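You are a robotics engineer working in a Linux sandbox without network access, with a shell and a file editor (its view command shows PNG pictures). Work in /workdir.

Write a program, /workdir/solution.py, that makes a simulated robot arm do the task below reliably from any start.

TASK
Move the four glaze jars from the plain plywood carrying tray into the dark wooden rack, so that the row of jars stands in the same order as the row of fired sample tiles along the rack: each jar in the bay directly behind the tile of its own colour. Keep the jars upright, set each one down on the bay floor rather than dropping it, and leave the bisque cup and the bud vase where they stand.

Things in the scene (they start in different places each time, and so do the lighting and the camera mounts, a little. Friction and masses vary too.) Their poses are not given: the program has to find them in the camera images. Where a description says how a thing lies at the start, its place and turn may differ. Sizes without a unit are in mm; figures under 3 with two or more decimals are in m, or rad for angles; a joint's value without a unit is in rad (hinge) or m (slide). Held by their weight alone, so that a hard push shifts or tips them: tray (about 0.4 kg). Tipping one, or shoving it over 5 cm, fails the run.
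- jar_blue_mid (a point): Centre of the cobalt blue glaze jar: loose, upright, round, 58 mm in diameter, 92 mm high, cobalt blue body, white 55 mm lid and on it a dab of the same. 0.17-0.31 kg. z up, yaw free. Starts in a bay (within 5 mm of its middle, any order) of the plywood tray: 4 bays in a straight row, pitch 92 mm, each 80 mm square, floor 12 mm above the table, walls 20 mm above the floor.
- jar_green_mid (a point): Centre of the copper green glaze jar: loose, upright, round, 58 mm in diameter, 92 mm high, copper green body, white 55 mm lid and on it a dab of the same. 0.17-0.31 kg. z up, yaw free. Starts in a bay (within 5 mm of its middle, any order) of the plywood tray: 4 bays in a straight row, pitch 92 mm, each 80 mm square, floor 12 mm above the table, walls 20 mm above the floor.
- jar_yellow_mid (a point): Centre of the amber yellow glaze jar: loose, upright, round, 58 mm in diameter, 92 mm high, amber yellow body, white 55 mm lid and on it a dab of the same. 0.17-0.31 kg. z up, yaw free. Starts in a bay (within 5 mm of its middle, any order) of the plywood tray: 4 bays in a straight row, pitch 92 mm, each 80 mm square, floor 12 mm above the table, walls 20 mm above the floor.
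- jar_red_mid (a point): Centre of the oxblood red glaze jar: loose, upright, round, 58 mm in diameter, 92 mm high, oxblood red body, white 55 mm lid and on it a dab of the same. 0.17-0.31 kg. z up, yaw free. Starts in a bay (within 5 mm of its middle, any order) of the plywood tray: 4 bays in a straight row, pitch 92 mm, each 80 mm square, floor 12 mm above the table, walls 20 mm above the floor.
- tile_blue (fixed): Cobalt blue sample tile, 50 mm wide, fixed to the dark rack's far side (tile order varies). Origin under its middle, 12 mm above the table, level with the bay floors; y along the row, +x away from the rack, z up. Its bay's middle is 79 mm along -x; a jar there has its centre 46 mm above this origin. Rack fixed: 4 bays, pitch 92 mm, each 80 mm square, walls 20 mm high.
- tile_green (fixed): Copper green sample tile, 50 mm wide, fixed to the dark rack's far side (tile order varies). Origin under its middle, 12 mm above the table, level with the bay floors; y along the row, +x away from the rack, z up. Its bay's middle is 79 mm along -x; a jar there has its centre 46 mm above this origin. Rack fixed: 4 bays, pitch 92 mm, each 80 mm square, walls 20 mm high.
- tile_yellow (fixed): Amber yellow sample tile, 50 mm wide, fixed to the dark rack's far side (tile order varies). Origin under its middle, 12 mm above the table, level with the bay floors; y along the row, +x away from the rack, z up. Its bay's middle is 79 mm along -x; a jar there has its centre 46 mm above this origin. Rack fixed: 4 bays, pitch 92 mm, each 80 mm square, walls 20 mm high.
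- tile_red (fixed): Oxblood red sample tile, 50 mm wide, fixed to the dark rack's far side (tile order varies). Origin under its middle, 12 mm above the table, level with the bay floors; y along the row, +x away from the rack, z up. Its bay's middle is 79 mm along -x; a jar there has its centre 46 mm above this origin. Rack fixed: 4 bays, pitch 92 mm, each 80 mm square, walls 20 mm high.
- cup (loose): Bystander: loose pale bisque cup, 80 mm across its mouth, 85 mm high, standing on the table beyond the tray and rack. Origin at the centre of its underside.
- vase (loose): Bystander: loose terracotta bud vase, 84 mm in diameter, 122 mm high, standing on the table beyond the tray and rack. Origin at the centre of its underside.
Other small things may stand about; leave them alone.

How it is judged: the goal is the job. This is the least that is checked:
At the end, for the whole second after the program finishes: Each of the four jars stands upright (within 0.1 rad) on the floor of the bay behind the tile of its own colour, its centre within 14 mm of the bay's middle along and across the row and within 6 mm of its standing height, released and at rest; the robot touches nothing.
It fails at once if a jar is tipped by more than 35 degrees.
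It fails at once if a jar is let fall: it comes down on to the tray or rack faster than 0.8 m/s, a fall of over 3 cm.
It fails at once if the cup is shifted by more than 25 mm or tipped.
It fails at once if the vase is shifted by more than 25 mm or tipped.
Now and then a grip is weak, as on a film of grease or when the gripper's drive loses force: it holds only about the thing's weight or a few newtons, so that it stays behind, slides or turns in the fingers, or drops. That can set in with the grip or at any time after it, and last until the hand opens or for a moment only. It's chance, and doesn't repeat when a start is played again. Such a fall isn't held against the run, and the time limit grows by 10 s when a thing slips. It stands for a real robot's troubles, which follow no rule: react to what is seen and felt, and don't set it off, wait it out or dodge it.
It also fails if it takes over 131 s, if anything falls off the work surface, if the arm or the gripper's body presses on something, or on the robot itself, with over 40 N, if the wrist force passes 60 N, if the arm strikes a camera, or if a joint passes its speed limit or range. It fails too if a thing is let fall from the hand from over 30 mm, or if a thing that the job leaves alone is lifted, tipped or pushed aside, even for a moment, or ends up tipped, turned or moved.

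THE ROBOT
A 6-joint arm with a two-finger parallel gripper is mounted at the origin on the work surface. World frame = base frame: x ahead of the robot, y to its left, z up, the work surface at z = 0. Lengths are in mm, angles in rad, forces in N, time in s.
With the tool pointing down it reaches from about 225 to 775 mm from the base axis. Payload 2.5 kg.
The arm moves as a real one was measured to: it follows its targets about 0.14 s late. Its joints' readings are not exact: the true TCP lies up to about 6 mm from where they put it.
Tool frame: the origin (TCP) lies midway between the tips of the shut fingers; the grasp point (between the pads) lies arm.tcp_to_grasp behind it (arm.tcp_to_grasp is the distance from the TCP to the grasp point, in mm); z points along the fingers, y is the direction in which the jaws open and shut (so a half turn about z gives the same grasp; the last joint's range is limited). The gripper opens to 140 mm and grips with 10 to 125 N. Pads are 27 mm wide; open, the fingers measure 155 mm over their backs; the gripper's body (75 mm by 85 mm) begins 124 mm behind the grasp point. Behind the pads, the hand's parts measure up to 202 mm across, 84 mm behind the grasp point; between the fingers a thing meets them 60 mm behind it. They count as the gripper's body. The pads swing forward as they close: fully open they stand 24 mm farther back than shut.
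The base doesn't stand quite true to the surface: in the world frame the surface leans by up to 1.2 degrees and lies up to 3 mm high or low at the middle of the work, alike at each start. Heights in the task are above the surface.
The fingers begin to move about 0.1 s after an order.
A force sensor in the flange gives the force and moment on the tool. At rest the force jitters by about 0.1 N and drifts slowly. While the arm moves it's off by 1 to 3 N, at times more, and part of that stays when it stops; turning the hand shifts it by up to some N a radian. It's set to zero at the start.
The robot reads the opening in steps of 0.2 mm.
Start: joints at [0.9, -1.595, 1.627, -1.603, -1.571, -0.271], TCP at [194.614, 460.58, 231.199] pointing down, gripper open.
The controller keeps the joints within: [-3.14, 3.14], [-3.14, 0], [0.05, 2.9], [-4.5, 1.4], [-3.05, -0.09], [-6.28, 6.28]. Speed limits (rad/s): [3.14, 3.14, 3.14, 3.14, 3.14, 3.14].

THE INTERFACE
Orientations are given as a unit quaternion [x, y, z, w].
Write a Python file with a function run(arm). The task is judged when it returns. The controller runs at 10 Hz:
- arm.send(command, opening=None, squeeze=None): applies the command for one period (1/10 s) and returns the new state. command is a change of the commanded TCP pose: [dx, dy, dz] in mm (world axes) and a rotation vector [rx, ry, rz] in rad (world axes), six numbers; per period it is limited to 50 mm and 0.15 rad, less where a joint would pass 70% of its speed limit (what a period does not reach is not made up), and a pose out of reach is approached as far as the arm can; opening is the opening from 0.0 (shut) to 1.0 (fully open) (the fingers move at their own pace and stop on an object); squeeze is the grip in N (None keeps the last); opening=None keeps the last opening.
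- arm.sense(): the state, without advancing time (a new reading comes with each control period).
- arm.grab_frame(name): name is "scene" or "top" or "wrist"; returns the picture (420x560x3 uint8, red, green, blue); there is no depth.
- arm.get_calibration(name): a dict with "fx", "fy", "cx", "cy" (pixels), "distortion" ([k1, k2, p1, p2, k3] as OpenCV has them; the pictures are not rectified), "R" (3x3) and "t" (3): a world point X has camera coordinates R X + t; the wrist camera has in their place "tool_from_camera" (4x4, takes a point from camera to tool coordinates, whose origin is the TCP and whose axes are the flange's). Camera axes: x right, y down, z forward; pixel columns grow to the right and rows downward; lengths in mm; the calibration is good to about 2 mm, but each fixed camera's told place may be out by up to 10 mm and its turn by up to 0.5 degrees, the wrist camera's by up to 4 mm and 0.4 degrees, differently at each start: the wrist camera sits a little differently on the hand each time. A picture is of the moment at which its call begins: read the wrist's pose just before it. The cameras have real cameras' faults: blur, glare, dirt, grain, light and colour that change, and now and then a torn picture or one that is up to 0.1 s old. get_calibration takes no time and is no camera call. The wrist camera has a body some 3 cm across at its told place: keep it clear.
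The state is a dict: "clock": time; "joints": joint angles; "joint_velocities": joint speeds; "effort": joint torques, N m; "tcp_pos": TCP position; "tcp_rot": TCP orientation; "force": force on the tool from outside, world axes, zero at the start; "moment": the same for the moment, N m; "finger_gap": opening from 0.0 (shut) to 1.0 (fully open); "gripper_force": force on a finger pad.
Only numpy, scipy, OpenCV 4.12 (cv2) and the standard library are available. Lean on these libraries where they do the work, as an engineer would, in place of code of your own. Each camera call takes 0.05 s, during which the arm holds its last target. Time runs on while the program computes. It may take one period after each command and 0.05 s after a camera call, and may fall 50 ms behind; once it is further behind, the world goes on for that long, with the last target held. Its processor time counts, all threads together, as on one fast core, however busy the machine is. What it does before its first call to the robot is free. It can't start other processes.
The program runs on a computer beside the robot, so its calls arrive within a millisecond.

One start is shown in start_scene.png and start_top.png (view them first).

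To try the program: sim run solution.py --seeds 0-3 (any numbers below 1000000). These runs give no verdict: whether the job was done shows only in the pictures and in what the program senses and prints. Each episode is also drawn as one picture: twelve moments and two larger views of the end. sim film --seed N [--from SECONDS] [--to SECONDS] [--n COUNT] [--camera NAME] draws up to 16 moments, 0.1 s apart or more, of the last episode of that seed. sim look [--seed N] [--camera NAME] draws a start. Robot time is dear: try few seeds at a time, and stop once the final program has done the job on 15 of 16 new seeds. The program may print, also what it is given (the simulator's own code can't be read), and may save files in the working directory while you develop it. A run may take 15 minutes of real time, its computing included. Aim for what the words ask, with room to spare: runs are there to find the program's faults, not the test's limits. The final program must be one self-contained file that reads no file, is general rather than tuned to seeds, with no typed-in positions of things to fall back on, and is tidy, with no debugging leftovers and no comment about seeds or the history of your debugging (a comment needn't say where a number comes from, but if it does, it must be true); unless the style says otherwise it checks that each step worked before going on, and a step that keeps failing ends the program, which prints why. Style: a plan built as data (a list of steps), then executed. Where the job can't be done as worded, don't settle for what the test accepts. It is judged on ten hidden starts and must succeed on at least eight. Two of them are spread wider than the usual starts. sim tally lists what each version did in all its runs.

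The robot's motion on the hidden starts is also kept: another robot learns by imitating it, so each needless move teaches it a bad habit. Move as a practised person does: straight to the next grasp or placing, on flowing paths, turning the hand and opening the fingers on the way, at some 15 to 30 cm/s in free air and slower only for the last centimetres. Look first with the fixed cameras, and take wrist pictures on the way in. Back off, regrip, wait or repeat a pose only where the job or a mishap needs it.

View /workdir/start_scene.png

View /workdir/start_top.png

```bash
cd /workdir; ls -la; sim --help; sim run --help; sim look --help; sim film --help; nproc; python3 -V
```

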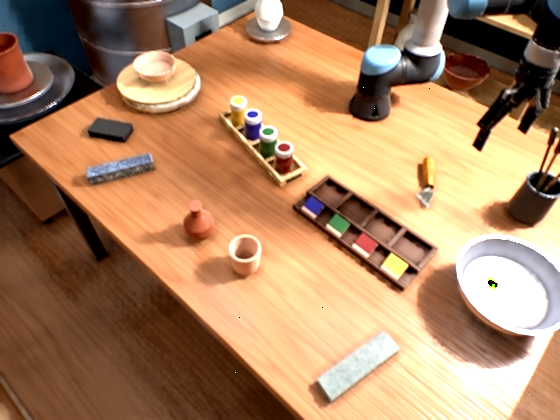

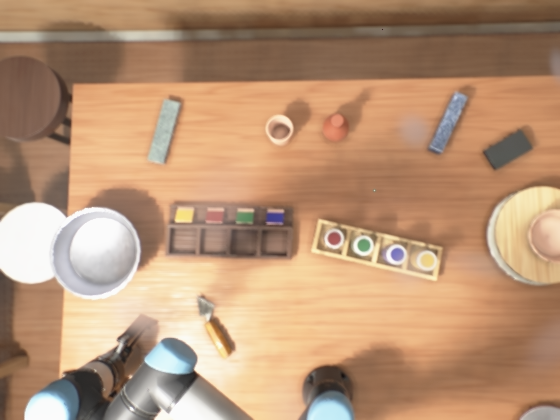

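```text
total 560
drwxr-xr-x  3 agent agent   4096 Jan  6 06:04 .
drwxr-xr-x 23 root  root    4096 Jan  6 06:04 ..
drwxr-xr-x  2 agent agent   4096 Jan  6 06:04 pics
-rw-r--r--  1 agent agent 327158 Jan  1  1970 start_scene.png
-rw-r--r--  1 agent agent 231596 Jan  1  1970 start_top.png
usage: sim [-h] {run,look,film,tally} ...

positional arguments:
  {run,look,film,tally}

options:
  -h, --help            show this help message and exit
usage: sim run [-h] [--seeds SEEDS] [--film] program

positional arguments:
  program

options:
  -h, --help     show this help message and exit
  --seeds SEEDS
  --film
usage: sim look [-h] [--seed SEED] [--camera CAMERA]

options:
  -h, --help       show this help message and exit
  --seed SEED
  --camera CAMERA
usage: sim film [-h] [--seed SEED] [--from START] [--to STOP] [--n N]
                [--camera CAMERA]

options:
  -h, --help       show this help message and exit
  --seed SEED
  --from START
  --to STOP
  --n N
  --camera CAMERA
4
Python 3.13.15
```

```bash
cd /workdir; ls -la . pics; mkdir -p data; cat > probe.py <<'E'
import numpy as np, cv2, pickle, time, os
def run(arm):
    d={'state':arm.sense(),'g':arm.tcp_to_grasp}
    for n in ('top','scene','wrist'):
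        d[n]=arm.grab_frame(n); d['c'+n]=arm.get_calibration(n)
    k=len([f for f in os.listdir('data') if f.startswith('s')])
    name='data/s_%d.pkl'%(int(d['top'].sum())%1000000)
    pickle.dump(d,open(name,'wb'))
    print(name)
    if k==0:
        print({a:b for a,b in d.items() if a not in('top','scene','wrist')}, dir(arm))
E
time sim run probe.py --seeds 0-3; sim look --seed 4 --camera top; ls pics data
```

```text
.:
total 560
drwxr-xr-x  3 agent agent   4096 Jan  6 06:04 .
drwxr-xr-x 23 root  root    4096 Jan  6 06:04 ..
drwxr-xr-x  2 agent agent   4096 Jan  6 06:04 pics
-rw-r--r--  1 agent agent 327158 Jan  1  1970 start_scene.png
-rw-r--r--  1 agent agent 231596 Jan  1  1970 start_top.png

pics:
total 8
drwxr-xr-x 2 agent agent 4096 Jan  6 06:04 .
drwxr-xr-x 3 agent agent 4096 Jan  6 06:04 ..
seed 0: ran (1.45 s)
  peaks (forces smoothed over 0.04 s; joint_speed as a share of its limit): {'wrist_N': 0.02, 'joint_speed': 0.0}
  printed:
    data/s_613939.pkl
seed 1: ran (1.45 s)
  peaks (forces smoothed over 0.04 s; joint_speed as a share of its limit): {'wrist_N': 0.02, 'joint_speed': 0.0}
  printed:
    data/s_700672.pkl
seed 2: ran (1.45 s)
  peaks (forces smoothed over 0.04 s; joint_speed as a share of its limit): {'wrist_N': 0.02, 'joint_speed': 0.0}
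  printed:
    data/s_169653.pkl
    {'state': {'clock': 0.0, 'joints': array([ 0.899712, -1.5945  ,  1.6272  , -1.6035  , -1.5708  , -0.271296]), 'joint_velocities': array([-0.00052698, -0.00080928,  0.00130274,  0.00048146,  0.00118894,
           -0.00168719]), 'effort': array([-1.85127913e-01, -2.20408081e+01, -2.37328405e+01, -2.70954187e+00,
           -6.64449093e-03, -3.29123894e-02]), 'tcp_pos': array([194.60891242, 460.58205139, 231.1988611 ]), 'tcp_rot': array([8.33433672e-01, 5.52619503e-01, 2.31431169e-06, 1.17905864e-06]), 'force': array([0., 0., 0.]), 'moment': array([-0.00014328,  0.001356  ,  0.00102255]), 'gripper_force': 0.0, 'finger_gap': 1.0002357142857141}, 'g': 18.8, 'ctop': {'fx': 428.05, 'fy': 428.05, 'cx': 306.8, 'cy': 195.23749999999998, 'distortion': array([0.0271, 0.    , 0.    , 0.    , 0.    ]), 'R': array([[ 0.01412465, -0.99926292,  0.03569456],
           [-0.99293584, -0.0182233 , -0.11724476],
           [ 0.11780882, -0.03378636, -0.99246137]]), 't': array([  21.51743927,  592.77773132, 1271.35742595])}, 'cscene': {'fx': 424.375, 'fy': 424.375, 'cx': 271.625, 'cy': 191.5625, 'distortion': array([ 0.16, -0.22,  0.  ,  0.  ,  0.  ]), 'R': array([[-0.6527144 ,  0.75740964, -0.01716265],
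           [ 0.57375633,  0.47939968, -0.66406297],
           [-0.49473992, -0.44329064, -0.74747965]]), 't': array([ 353.69266131, -321.4802851 , 1588.00874147])}, 'cwrist': {'fx': 202.5825370675453, 'fy': 202.6724876441516, 'cx': 280.9322899505766, 'cy': 210.69703459637563, 'distortion': array([0., 0., 0., 0., 0.]), 'tool_from_camera': array([[ 1.18562983e-03, -9.79331685e-01, -2.02257375e-01,
             6.79048977e+01],
           [ 9.99999289e-01,  1.18675644e-03,  1.15698148e-04,
             1.38611496e+01],
           [ 1.26723380e-04, -2.02257368e-01,  9.79332396e-01,
            -2.23715522e+02],
           [ 0.00000000e+00,  0.00000000e+00,  0.00000000e+00,
             1.00000000e+00]])}} ['PlanningError', '__class__', '__delattr__', '__dict__', '__dir__', '__doc__', '__eq__', '__format__', '__ge__', '__getattribute__', '__getstate__', '__gt__', '__hash__', '__init__', '__init_subclass__', '__le__', '__lt__', '__module__', '__ne__', '__new__', '__reduce__', '__reduce_ex__', '__repr__', '__setattr__', '__sizeof__', '__str__', '__subclasshook__', '__weakref__', 'get_calibration', 'grab_frame', 'send', 'sense', 'tcp_to_grasp']
seed 3: ran (1.45 s)
  peaks (forces smoothed over 0.04 s; joint_speed as a share of its limit): {'wrist_N': 0.02, 'joint_speed': 0.0}
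  printed:
    data/s_432122.pkl
4 run
picture: /workdir/pics/look_1.png
data:
s_169653.pkl
s_432122.pkl
s_613939.pkl
s_700672.pkl

pics:
look_1.png

real	0m7.984s
user	0m0.041s
sys	0m0.008s
```

```bash
cd /workdir; mv data/s_613939.pkl data/s0.pkl; mv data/s_700672.pkl data/s1.pkl; mv data/s_169653.pkl data/s2.pkl; mv data/s_432122.pkl data/s3.pkl; ls data; cat > v.py <<'E'
import pickle,cv2,numpy as np
rows=[]
for i in range(4):
    d=pickle.load(open(f'data/s{i}.pkl','rb'))
    rows.append(np.hstack([d[n] for n in('top','scene','wrist')]))
    for n in ('ctop','cscene'):
        c=d[n]; print(n,-c['R'].T@c['t'],c['fx'],c['cx'],c['distortion'])
    print(d['cwrist']['tool_from_camera'][:3,3])
cv2.imwrite('pics/a.png',np.vstack(rows)[...,::-1])
E
python3 v.py
```

View /workdir/pics/a.png

```text
s0.pkl
s1.pkl
s2.pkl
s3.pkl
ctop [ 445.79318878   47.79412441 1303.11729582] 428.05 306.8 [0.0271 0.     0.     0.     0.    ]
cscene [1183.09171551  581.02296681  998.05434092] 424.375 271.625 [ 0.16 -0.22  0.    0.    0.  ]
[  67.89900143   13.86588382 -223.72621328]
ctop [ 423.4917337    60.09742759 1321.03990552] 428.05 306.8 [0.0271 0.     0.     0.     0.    ]
cscene [1187.25895145  560.25835788  956.06502204] 424.375 271.625 [ 0.16 -0.22  0.    0.    0.  ]
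[  67.89927676   13.86519047 -223.72183489]
ctop [ 438.50921322   75.25848815 1330.5051572 ] 428.05 306.8 [0.0271 0.     0.     0.     0.    ]
cscene [1200.96295952  590.17672265  979.59136443] 424.375 271.625 [ 0.16 -0.22  0.    0.    0.  ]
[  67.90489773   13.86114959 -223.71552165]
ctop [ 451.07446992   58.71067643 1330.66931953] 428.05 306.8 [0.0271 0.     0.     0.     0.    ]
cscene [1201.50232035  575.65973373  981.33048609] 424.375 271.625 [ 0.16 -0.22  0.    0.    0.  ]
[  67.90121104   13.86432677 -223.72382555]
```

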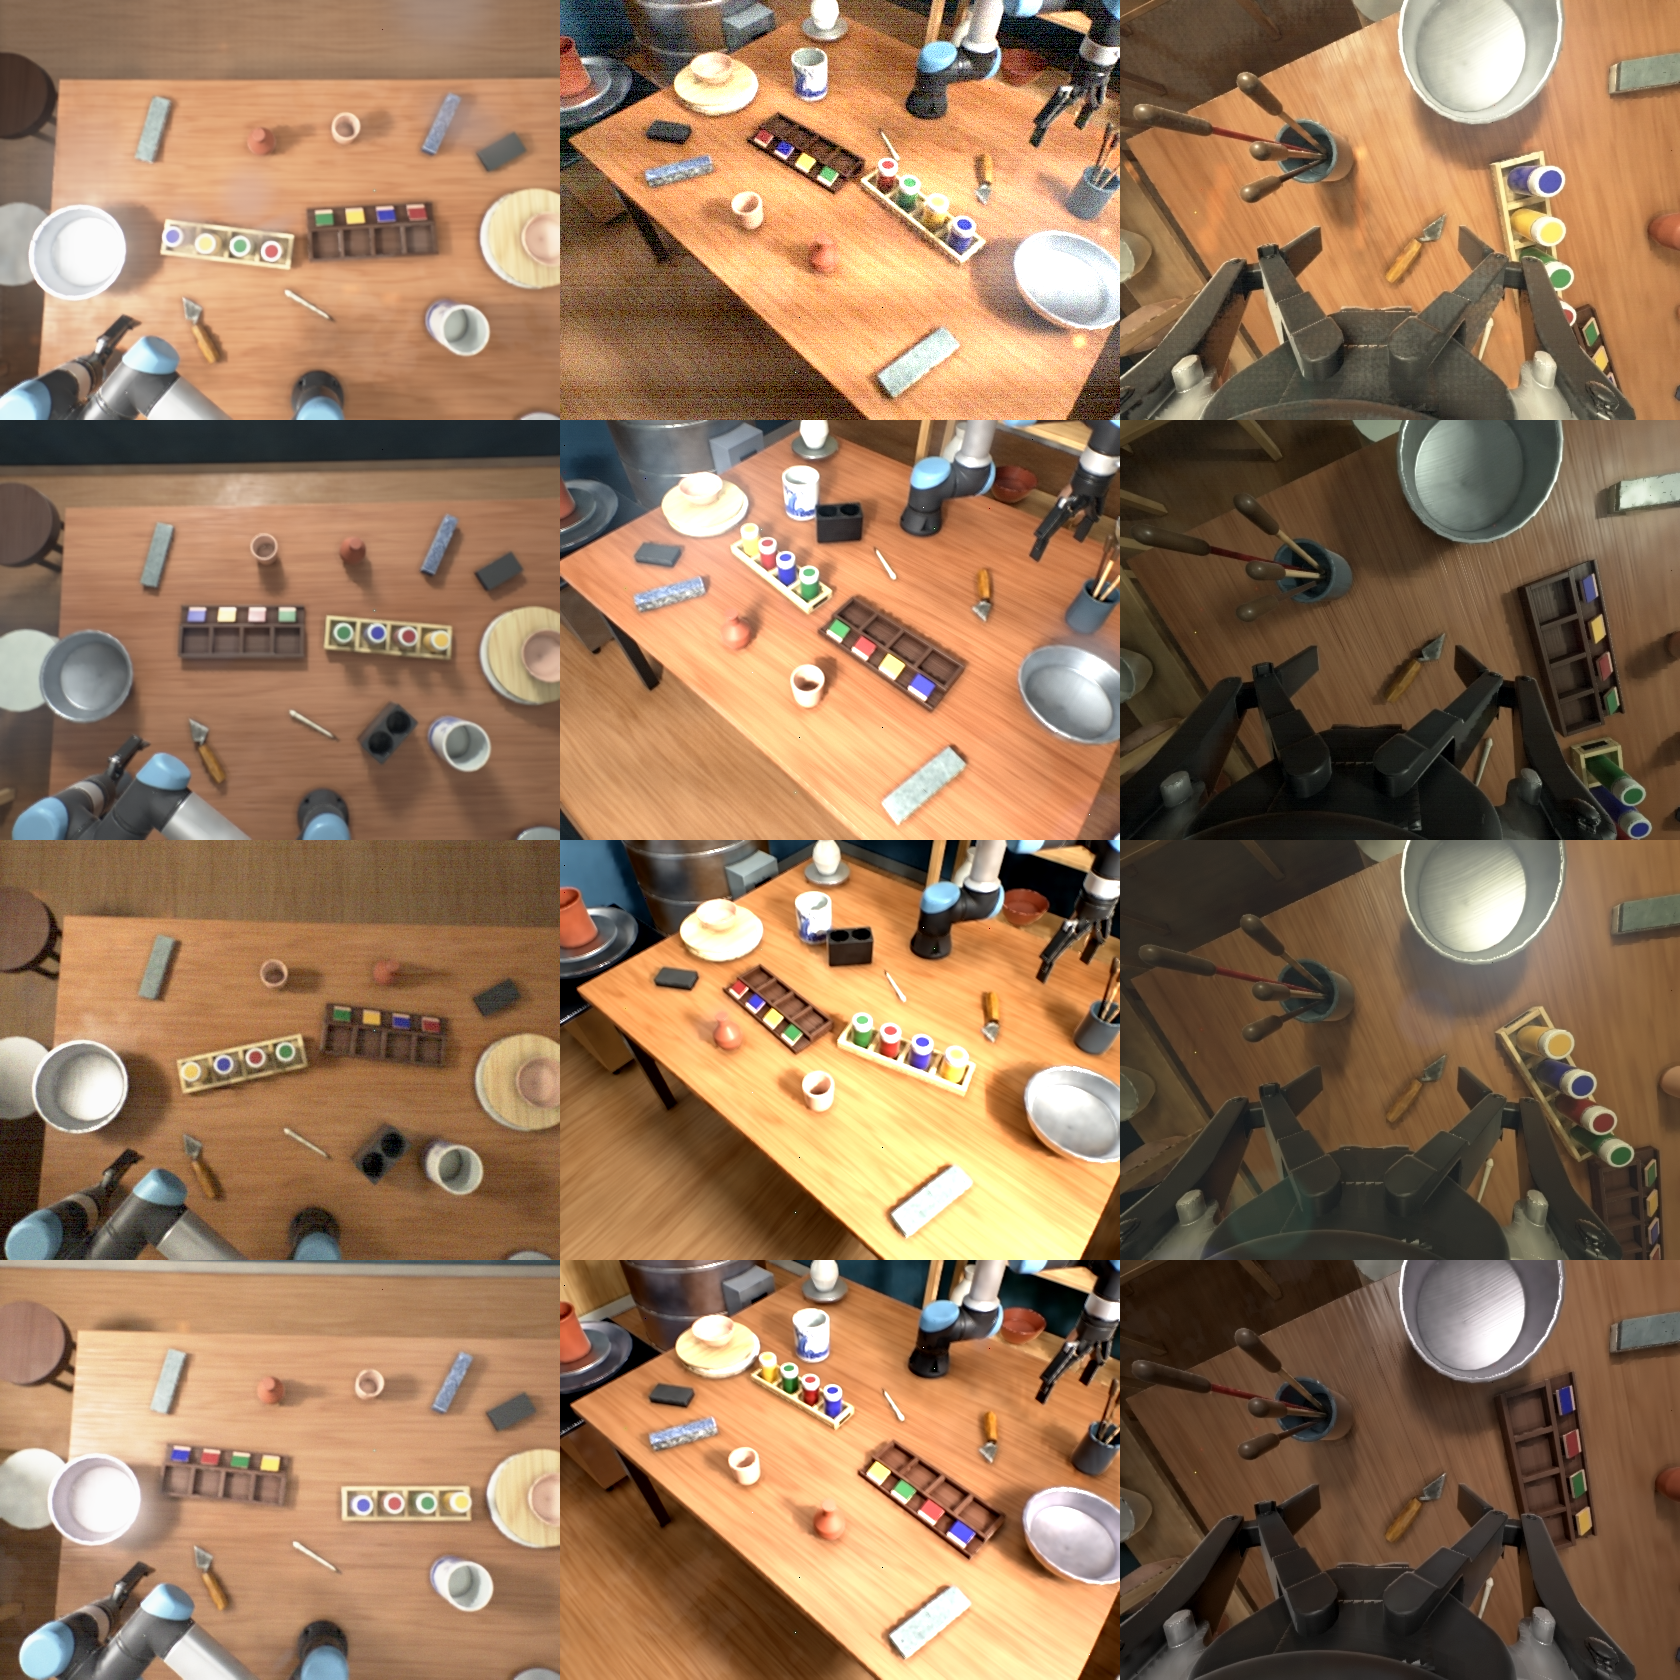

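```bash
cd /workdir; cat > v.py <<'E'
import pickle,cv2,numpy as np
def ortho(img,c,z,x0=330,x1=680,y0=-480,y1=480,s=1.6):
    xs=np.arange(x1,x0,-1/s); ys=np.arange(y1,y0,-1/s)
    X,Y=np.meshgrid(xs,ys,indexing='ij')
    P=np.stack([X,Y,X*0+z],-1).reshape(-1,3)
    uv=cv2.projectPoints(P,cv2.Rodrigues(c['R'])[0],c['t'],np.array([[c['fx'],0,c['cx']],[0,c['fy'],c['cy']],[0,0,1]]),c['distortion'])[0].reshape(*X.shape,2).astype('f4')
    return cv2.remap(img,uv,None,cv2.INTER_CUBIC)
rows=[]
for i in (2,):
    d=pickle.load(open(f'data/s{i}.pkl','rb'))
    rows+= [ortho(d['top'],d['ctop'],32),ortho(d['scene'],d['cscene'],32)]
d=pickle.load(open(f'data/s3.pkl','rb'))
a=cv2.resize(d['wrist'][100:300,350:510],None,fx=4,fy=4,interpolation=cv2.INTER_CUBIC)
b=cv2.resize(d['scene'][130:330,250:474],None,fx=4,fy=4,interpolation=cv2.INTER_CUBIC)
rows.append(np.hstack([a,b]))
cv2.imwrite('pics/a.png',np.vstack(rows)[...,::-1])
E
python3 v.py
```

View /workdir/pics/a.png

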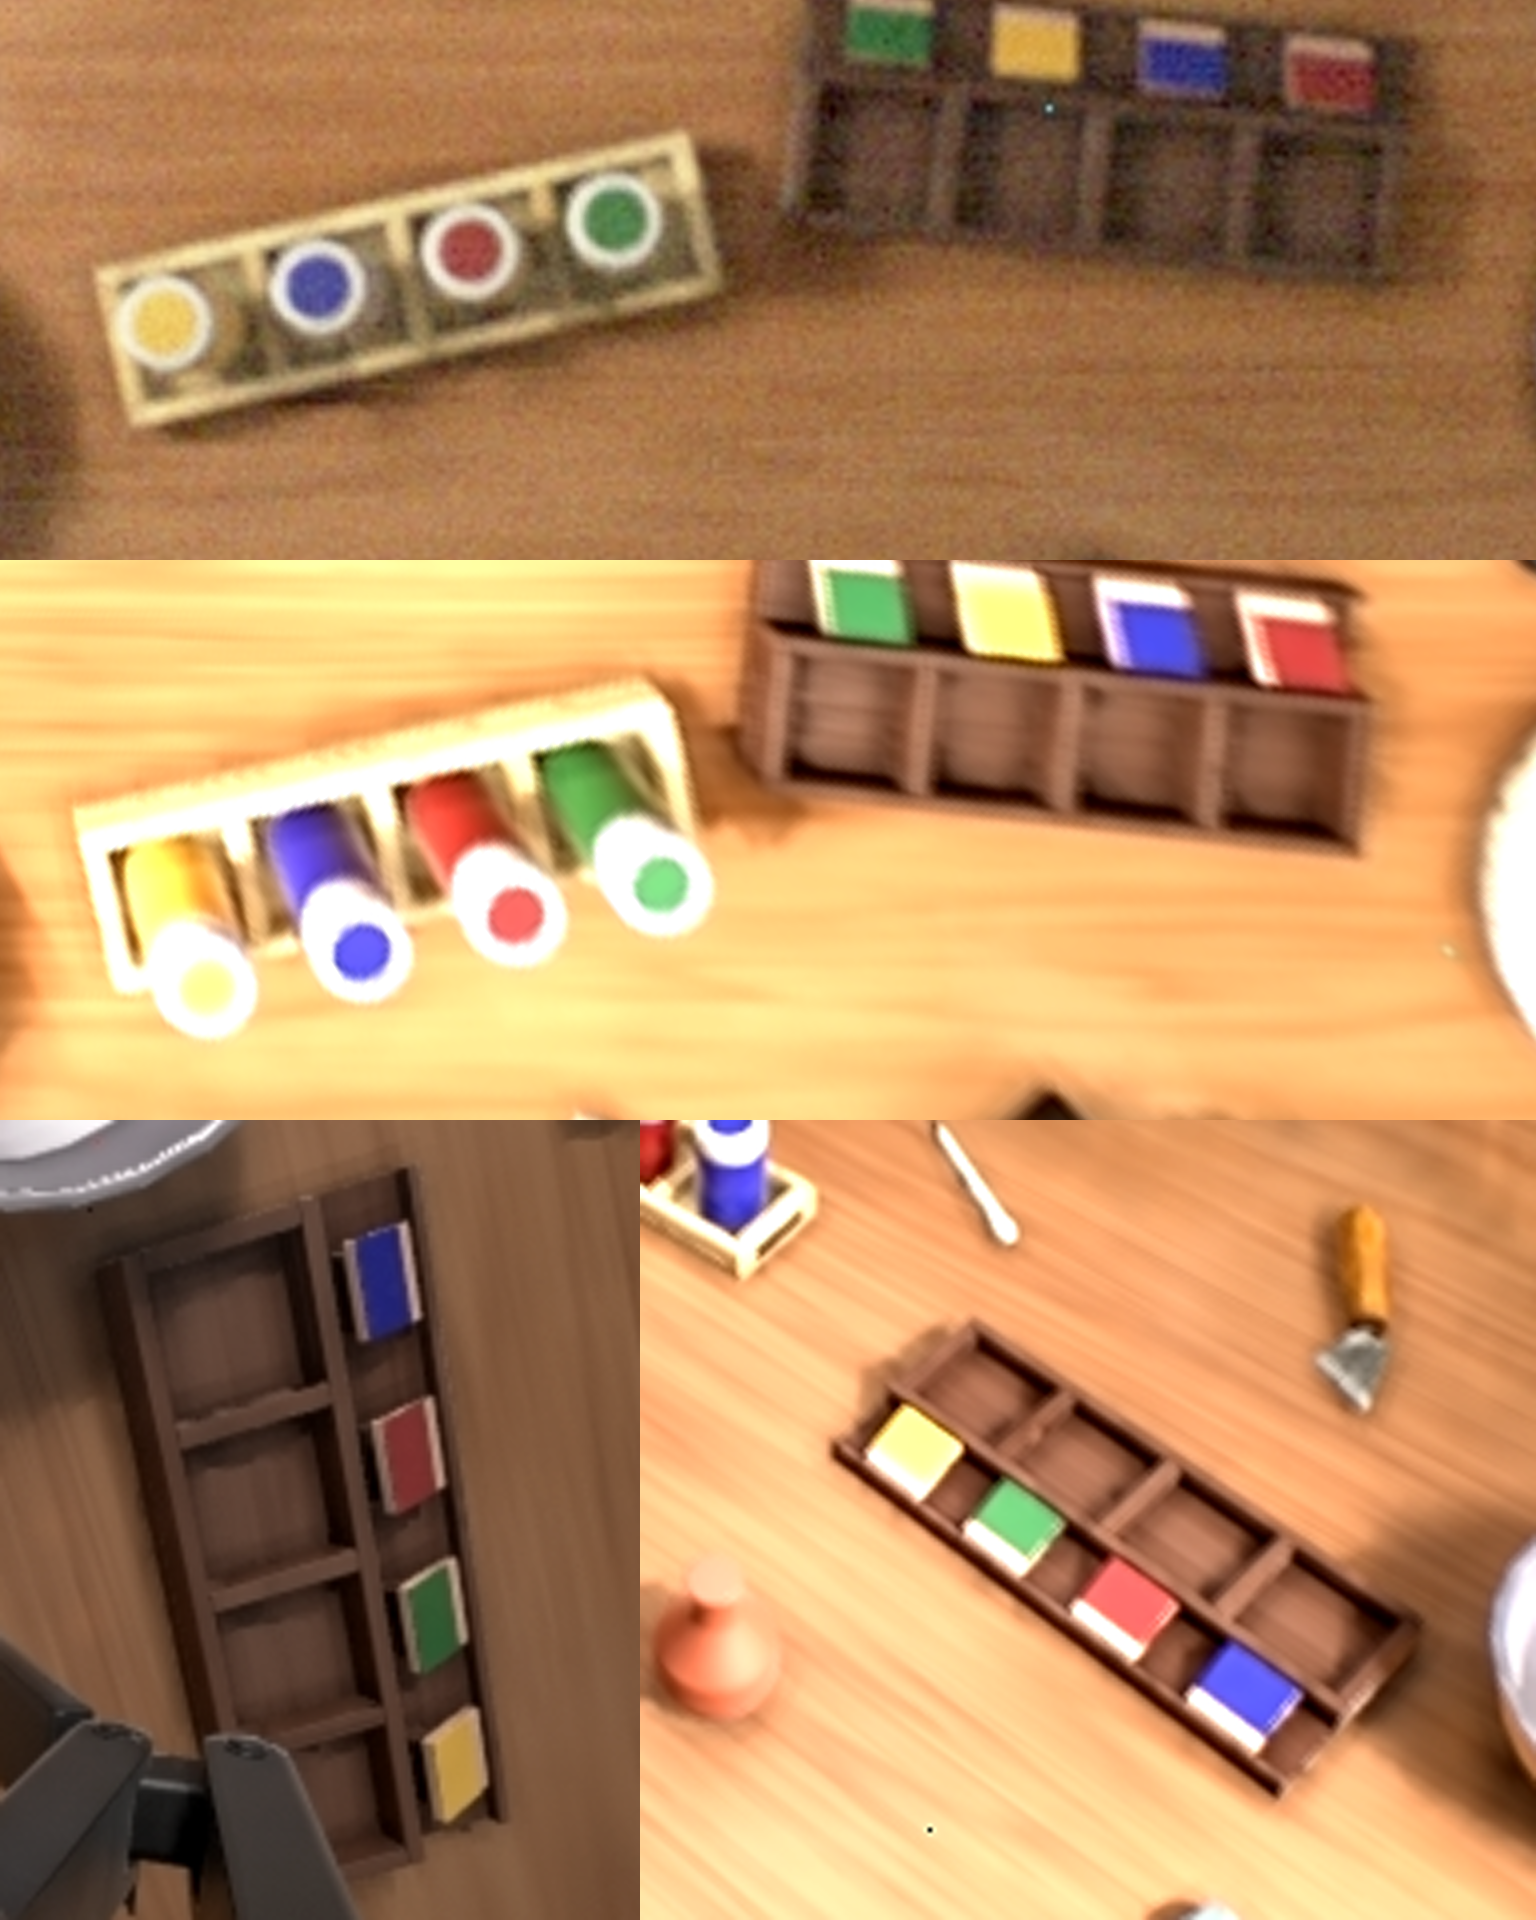

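```bash
cd /workdir; cat > probe.py <<'E'
import numpy as np, pickle
def run(arm):
    d={'state':arm.sense()}
    for n in ('top','scene','wrist'):
        d[n]=arm.grab_frame(n); d['c'+n]=arm.get_calibration(n)
    name='data/s_%d.pkl'%(int(d['top'].sum())%1000000)
    pickle.dump(d,open(name,'wb'))
    print(name)
E
sim run probe.py --seeds 4-23 > log.txt; awk '/^seed/{s=$2;sub(":","",s)} /data\/s_/{system("mv "$1" data/s"s".pkl")}' log.txt; tail -3 log.txt; ls data pics
cat > v2.py <<'E'
import pickle,cv2,numpy as np
t=[pickle.load(open(f'data/s{i}.pkl','rb'))['top'][90:390,70:540] for i in range(4,24)]
cv2.imwrite('pics/a.png',np.vstack([np.hstack(t[i:i+4]) for i in range(0,20,4)])[...,::-1])
E
python3 v2.py
```

View /workdir/pics/a.png

```text
  printed:
    data/s_519223.pkl
20 run
data:
s0.pkl
s1.pkl
s10.pkl
s11.pkl
s12.pkl
s13.pkl
s14.pkl
s15.pkl
s16.pkl
s17.pkl
s18.pkl
s19.pkl
s2.pkl
s20.pkl
s21.pkl
s22.pkl
s23.pkl
s3.pkl
s4.pkl
s5.pkl
s6.pkl
s7.pkl
s8.pkl
s9.pkl

pics:
a.png
look_1.png
```

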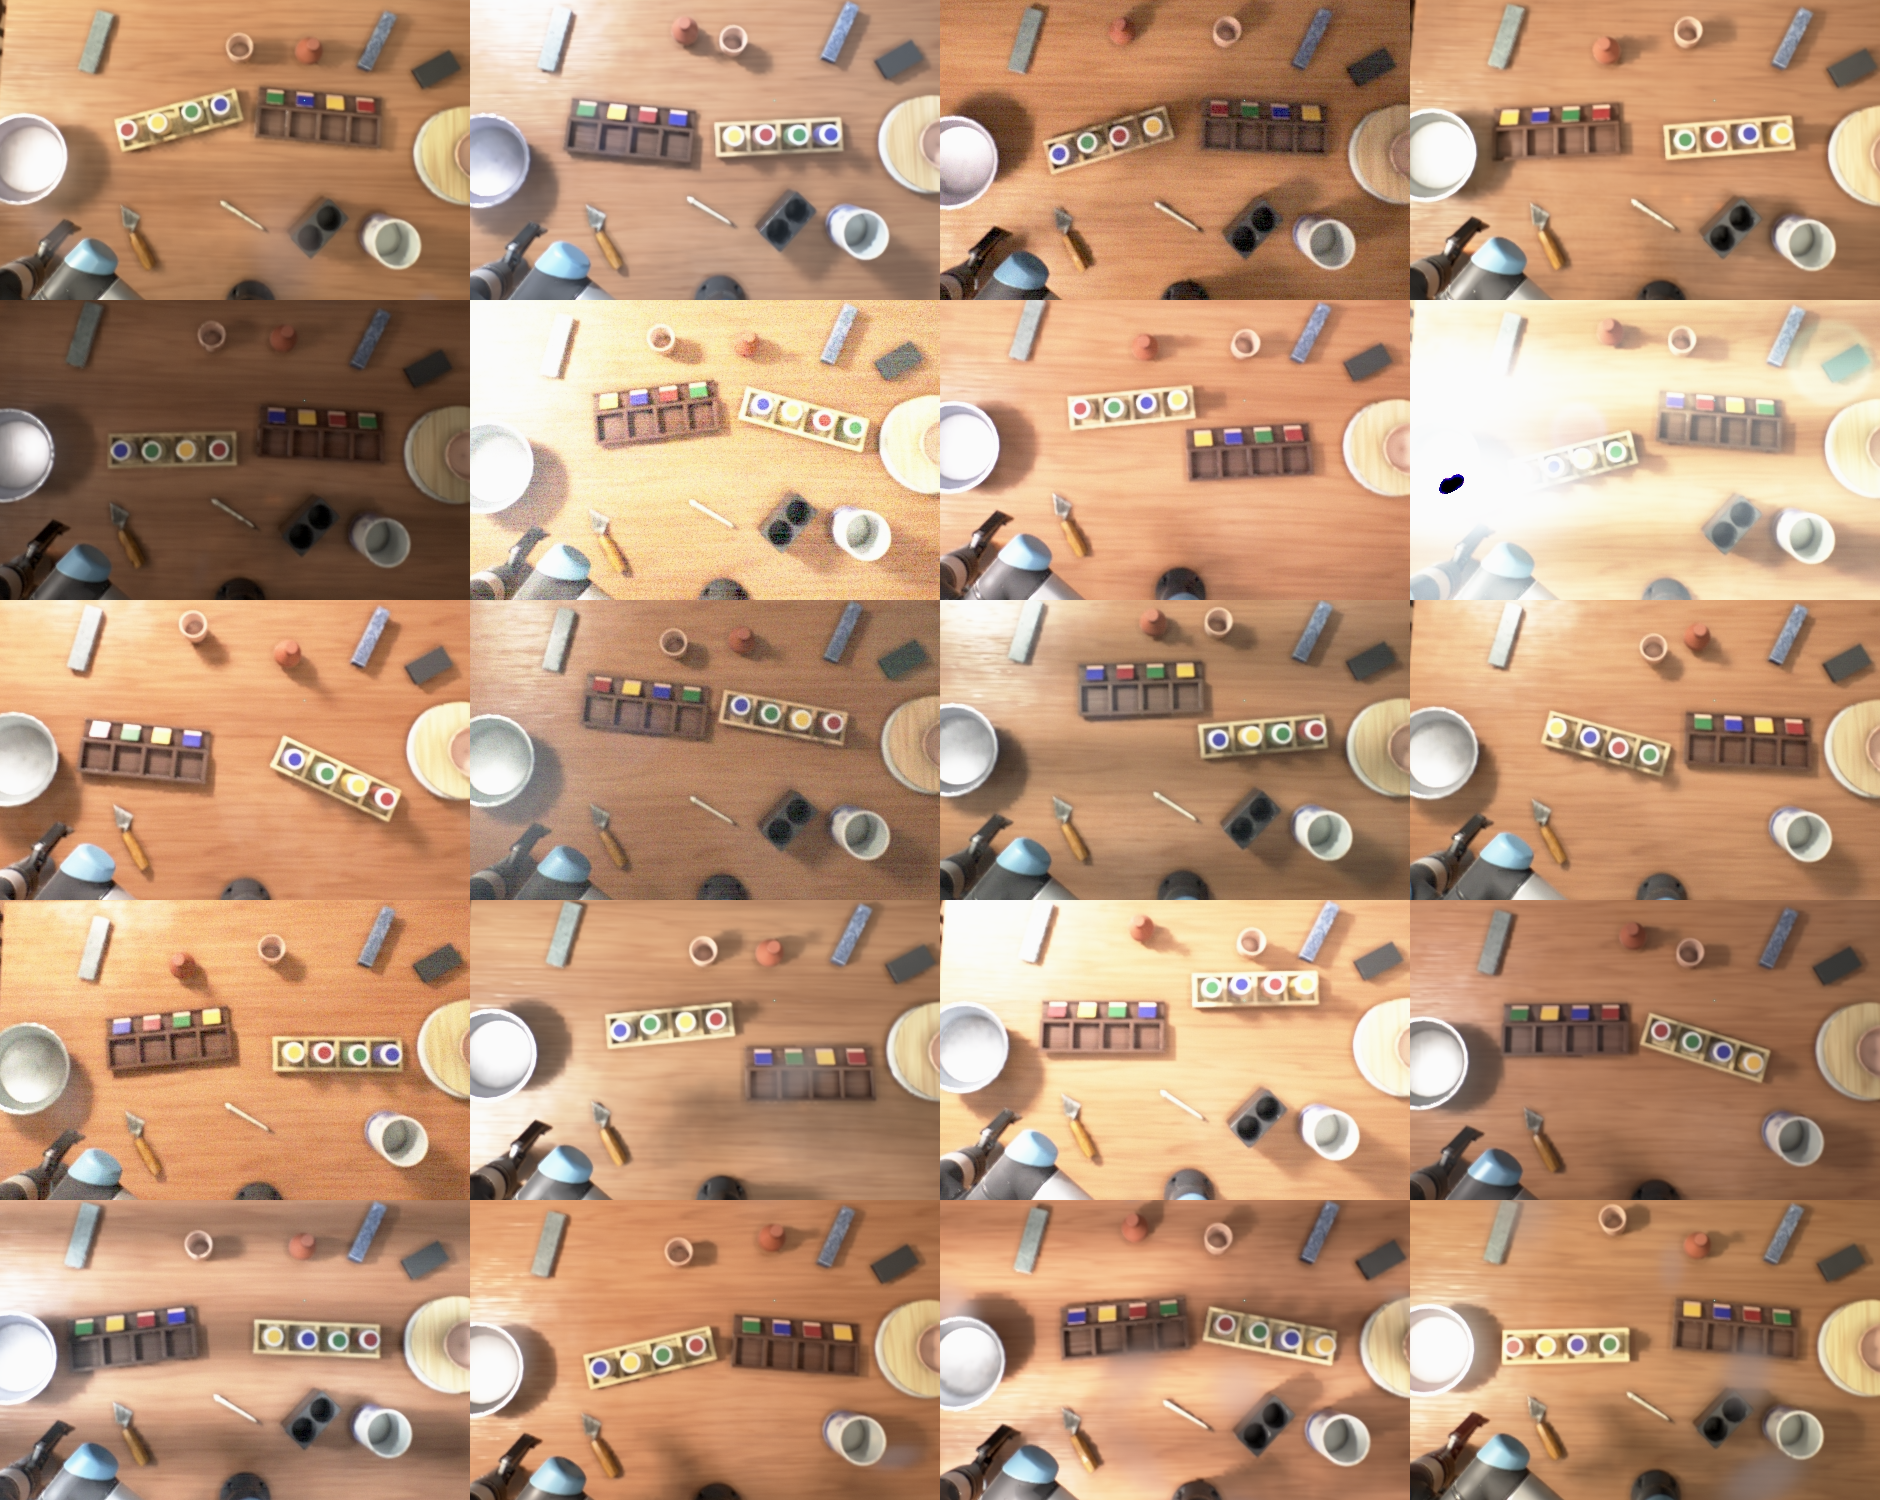

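```bash
cd /workdir; cat > per.py <<'E'
import itertools
import cv2
import numpy as np
from scipy.spatial.transform import Rotation
cv2.setNumThreads(1)
COLOURS = ("blue", "green", "yellow", "red")
HUES = np.radians([238, 135, 48, 356])
PITCH=92.; SLOTS=(np.arange(4)-1.5)*PITCH
LID_Z=104.

def turn(yaw):
    return Rotation.from_euler("z", yaw).as_matrix()

class View:
    def __init__(self, image, cal, R, t):
        self.image, self.cal, self.R, self.t = image, cal, R, t
        self.eye = -R.T @ t
    def pixels(self, points):
        cal = self.cal
        p = np.asarray(points) @ self.R.T + self.t
        xy = p[..., :2] / np.maximum(p[..., 2:], 1.0)
        r2 = np.minimum((xy ** 2).sum(-1, keepdims=True), 0.8)
        k1, k2, _, _, k3 = cal["distortion"]
        xy = xy * (1 + r2 * (k1 + r2 * (k2 + r2 * k3)))
        return (xy * (cal["fx"], cal["fy"]) + (cal["cx"], cal["cy"])).astype(np.float32)
    def sample(self, points):
        return cv2.remap(self.image, self.pixels(points), None, cv2.INTER_LINEAR, borderMode=cv2.BORDER_REPLICATE).astype(np.float32)

CELL=3.
XS=np.arange(150,850,CELL); YS=np.arange(-620,620,CELL)
def grid(xs,ys,z):
    x,y=np.meshgrid(xs,ys,indexing='ij')
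    return np.stack([x,y,np.full_like(x,z)],-1)
def match(image,template):
    h,w=(n//2 for n in template.shape)
    padded=cv2.copyMakeBorder(image,h,h,w,w,cv2.BORDER_REPLICATE)
    padded[::2]+=6
    return cv2.matchTemplate(padded,template.astype(np.float32),cv2.TM_CCOEFF_NORMED)
def lid_map(view):
    im=view.sample(grid(XS,YS,LID_Z)).min(-1)
    a=np.arange(-9,10)*CELL
    r=np.hypot(*np.meshgrid(a,a))
    t=cv2.GaussianBlur(((r>18)&(r<28.5)).astype(np.float32),(0,0),.8)
    return match(im,t)
def shifted(m,d):
    return cv2.warpAffine(m,np.float32([[1,0,-d[1]/CELL],[0,1,-d[0]/CELL]]),m.shape[::-1],flags=cv2.INTER_NEAREST)
YAWS=np.radians(np.arange(-46,47,2.))
def tray_scores(view):
    m=cv2.dilate(lid_map(view),np.ones((5,5)))
    m=cv2.blur(m,(3,3))
    return np.array([np.mean([shifted(m,turn(a)[:,1]*s) for s in SLOTS],0) for a in YAWS])
def rack_scores(view):
    im=view.sample(grid(XS,YS,30.)).max(-1)
    g=grid(np.arange(-62,63)*CELL,np.arange(-72,73)*CELL,0)
    out=[]
    for a in YAWS:
        x,y,_=np.moveaxis(g@turn(a),-1,0)
        out.append(0)
    return out
E
cat > t1.py <<'E'
from per import *
import pickle,time
for i in range(24):
    d=pickle.load(open(f'data/s{i}.pkl','rb'))
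    o=[]
    for n in('top','scene'):
        c=d['c'+n]; v=View(d[n],c,c['R'],c['t'])
        t=time.time();s=tray_scores(v); k=np.unravel_index(s.argmax(),s.shape)
        s2=s.max(0).copy(); s2[:,max(k[2]-110,0):k[2]+110][max(k[1]-30,0):k[1]+30]=0
        o.append('%5.0f %5.0f %4.0f s=%.2f 2nd %.2f t=%.2f'%(XS[k[1]],YS[k[2]],np.degrees(YAWS[k[0]]),s.max(),s2.max(),time.time()-t))
    print(i,*o,sep=' | ')
E
python3 t1.py
cat > probe2.py <<'E'
import numpy as np, pickle
from scipy.spatial.transform import Rotation as Ro
def run(arm):
    s=arm.sense(); p=s['tcp_pos'].copy(); R=Ro.from_quat(s['tcp_rot'])
    out=[]
    def go(q,yaw,op):
        nonlocal p,R
        G=Ro.from_euler('z',yaw)*Ro.from_matrix([[0,1,0],[1,0,0],[0,0,-1]])
        d=np.r_[np.array(q)-p,(G*R.inv()).as_rotvec()]
        n=int(np.linalg.norm(d[:3])/20)+5
        u=np.diff(.5-.5*np.cos(np.linspace(0,np.pi,n+1)))
        for w in u: arm.send(d*w,opening=op)
        for _ in range(4): s=arm.send(np.zeros(6))
        p=np.array(q,float);R=G
        out.append((s,arm.grab_frame('wrist')))
        print(s['tcp_pos'],s['finger_gap'],s['joints'])
    for q in [(480,330,200),(480,200,200),(480,200,100),(560,150,100),(480,80,120),(470,-130,200),(470,-220,150),(470,-310,130)]:
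        go(q,0,.64)
    pickle.dump((out,arm.get_calibration('wrist')),open('data/w3.pkl','wb'))
E
sim run probe2.py --seeds 3
python3 -c "
import pickle,cv2,numpy as np
o,c=pickle.load(open('data/w3.pkl','rb'));t=[x[1] for x in o]+[o[0][1]*0]
cv2.imwrite('pics/a.png',np.vstack([np.hstack(t[i:i+3]) for i in (0,3,6)])[...,::-1])"
```

View /workdir/pics/a.png

```text
0 |   447   265   -8 s=0.89 2nd 0.46 t=0.22 |   426   265  -10 s=0.84 2nd 0.43 t=0.54
1 |   507  -194   -6 s=0.87 2nd 0.38 t=0.07 |   525  -203   -6 s=0.80 2nd 0.40 t=0.07
2 |   507   226   12 s=0.90 2nd 0.40 t=0.43 |   501   238   12 s=0.84 2nd 0.42 t=0.07
3 |   429  -248    2 s=0.93 2nd 0.42 t=0.06 |   432  -242    2 s=0.80 2nd 0.37 t=0.06
4 |   540   229   14 s=0.88 2nd 0.43 t=0.07 |   540   226   18 s=0.85 2nd 0.42 t=0.06
5 |   480  -176    0 s=0.89 2nd 0.41 t=0.07 |   480  -191    0 s=0.83 2nd 0.37 t=0.06
6 |   480   229   16 s=0.86 2nd 0.41 t=0.07 |   495   232   16 s=0.86 2nd 0.44 t=0.06
7 |   495  -194    6 s=0.93 2nd 0.39 t=0.07 |   483  -188    4 s=0.79 2nd 0.35 t=0.06
8 |   444   211    2 s=0.89 2nd 0.40 t=0.07 |   459   214    0 s=0.79 2nd 0.40 t=0.06
9 |   552  -254  -16 s=0.88 2nd 0.42 t=0.07 |   540  -248  -16 s=0.75 2nd 0.39 t=0.06
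10 |   555   166    6 s=0.90 2nd 0.38 t=0.07 |   561   175    6 s=0.84 2nd 0.40 t=0.06
11 |   408   277   12 s=0.61 2nd 0.42 t=0.07 |   414   271   12 s=0.82 2nd 0.39 t=0.07
12 |   372  -257  -22 s=0.89 2nd 0.45 t=0.07 |   375  -263  -22 s=0.77 2nd 0.48 t=0.06
13 |   549  -182  -10 s=0.90 2nd 0.44 t=0.07 |   534  -188  -12 s=0.80 2nd 0.40 t=0.07
14 |   480  -221    6 s=0.88 2nd 0.37 t=0.07 |   483  -218    6 s=0.78 2nd 0.42 t=0.06
15 |   459   178  -14 s=0.88 2nd 0.37 t=0.06 |   465   181  -18 s=0.80 2nd 0.35 t=0.06
16 |   438  -251   -2 s=0.89 2nd 0.41 t=0.06 |   456  -224   -4 s=0.72 2nd 0.38 t=0.06
17 |   507   172    8 s=0.88 2nd 0.37 t=0.06 |   528   166    8 s=0.69 2nd 0.45 t=0.06
18 |   624  -179    4 s=0.86 2nd 0.40 t=0.07 |   627  -170    2 s=0.77 2nd 0.40 t=0.06
19 |   474  -134  -20 s=0.89 2nd 0.37 t=0.06 |   456  -146  -20 s=0.80 2nd 0.42 t=0.06
20 |   468  -227   -2 s=0.88 2nd 0.41 t=0.06 |   465  -224   -2 s=0.77 2nd 0.40 t=0.06
21 |   453   202   12 s=0.88 2nd 0.43 t=0.06 |   444   190   12 s=0.81 2nd 0.38 t=0.06
22 |   483  -224  -14 s=0.85 2nd 0.38 t=0.06 |   474  -215  -14 s=0.86 2nd 0.44 t=0.06
23 |   441   274    2 s=0.86 2nd 0.41 t=0.06 |   438   286    2 s=0.85 2nd 0.43 t=0.06
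seed 3: ran (14.4 s)
  peaks (forces smoothed over 0.04 s; joint_speed as a share of its limit): {'wrist_N': 0.67, 'joint_speed': 0.23}
  printed:
    [479.99140872 330.00298174 199.99893501] 0.6407499999999999 [ 0.370176 -1.389504  1.484472 -1.66578  -1.5708   -1.200564]
    [480.00249665 200.02439517 199.99634746] 0.6407499999999999 [ 0.134208 -1.540392  1.652724 -1.683132 -1.5708   -1.436568]
    [480.00230857 200.00003363 100.02227465] 0.6407499999999999 [ 0.13416  -1.483032  1.855008 -1.942764 -1.5708   -1.43664 ]
    [559.97514112 150.01001847  99.9876493 ] 0.6407499999999999 [ 0.028488 -1.344432  1.691412 -1.917768 -1.5708   -1.5423  ]
    [480.02635587  80.01876048 120.00286899] 0.6407499999999999 [-0.113784 -1.58022   1.902384 -1.892988 -1.570788 -1.68456 ]
    [ 470.00157206 -129.97832512  199.98781767] 0.6407499999999999 [-0.548184 -1.619508  1.731072 -1.682364 -1.570788 -2.11896 ]
    [ 470.00175204 -219.97902661  150.00711357] 0.6407499999999999 [-0.69894  -1.522116  1.76328  -1.811952 -1.570788 -2.269728]
    [ 469.9951654  -309.9699086   129.99047288] 0.6407499999999999 [-0.823356 -1.405104  1.685076 -1.850748 -1.570788 -2.394144]
seed 3 drawn, picture: /workdir/pics/film_25_3.png
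1 run
```

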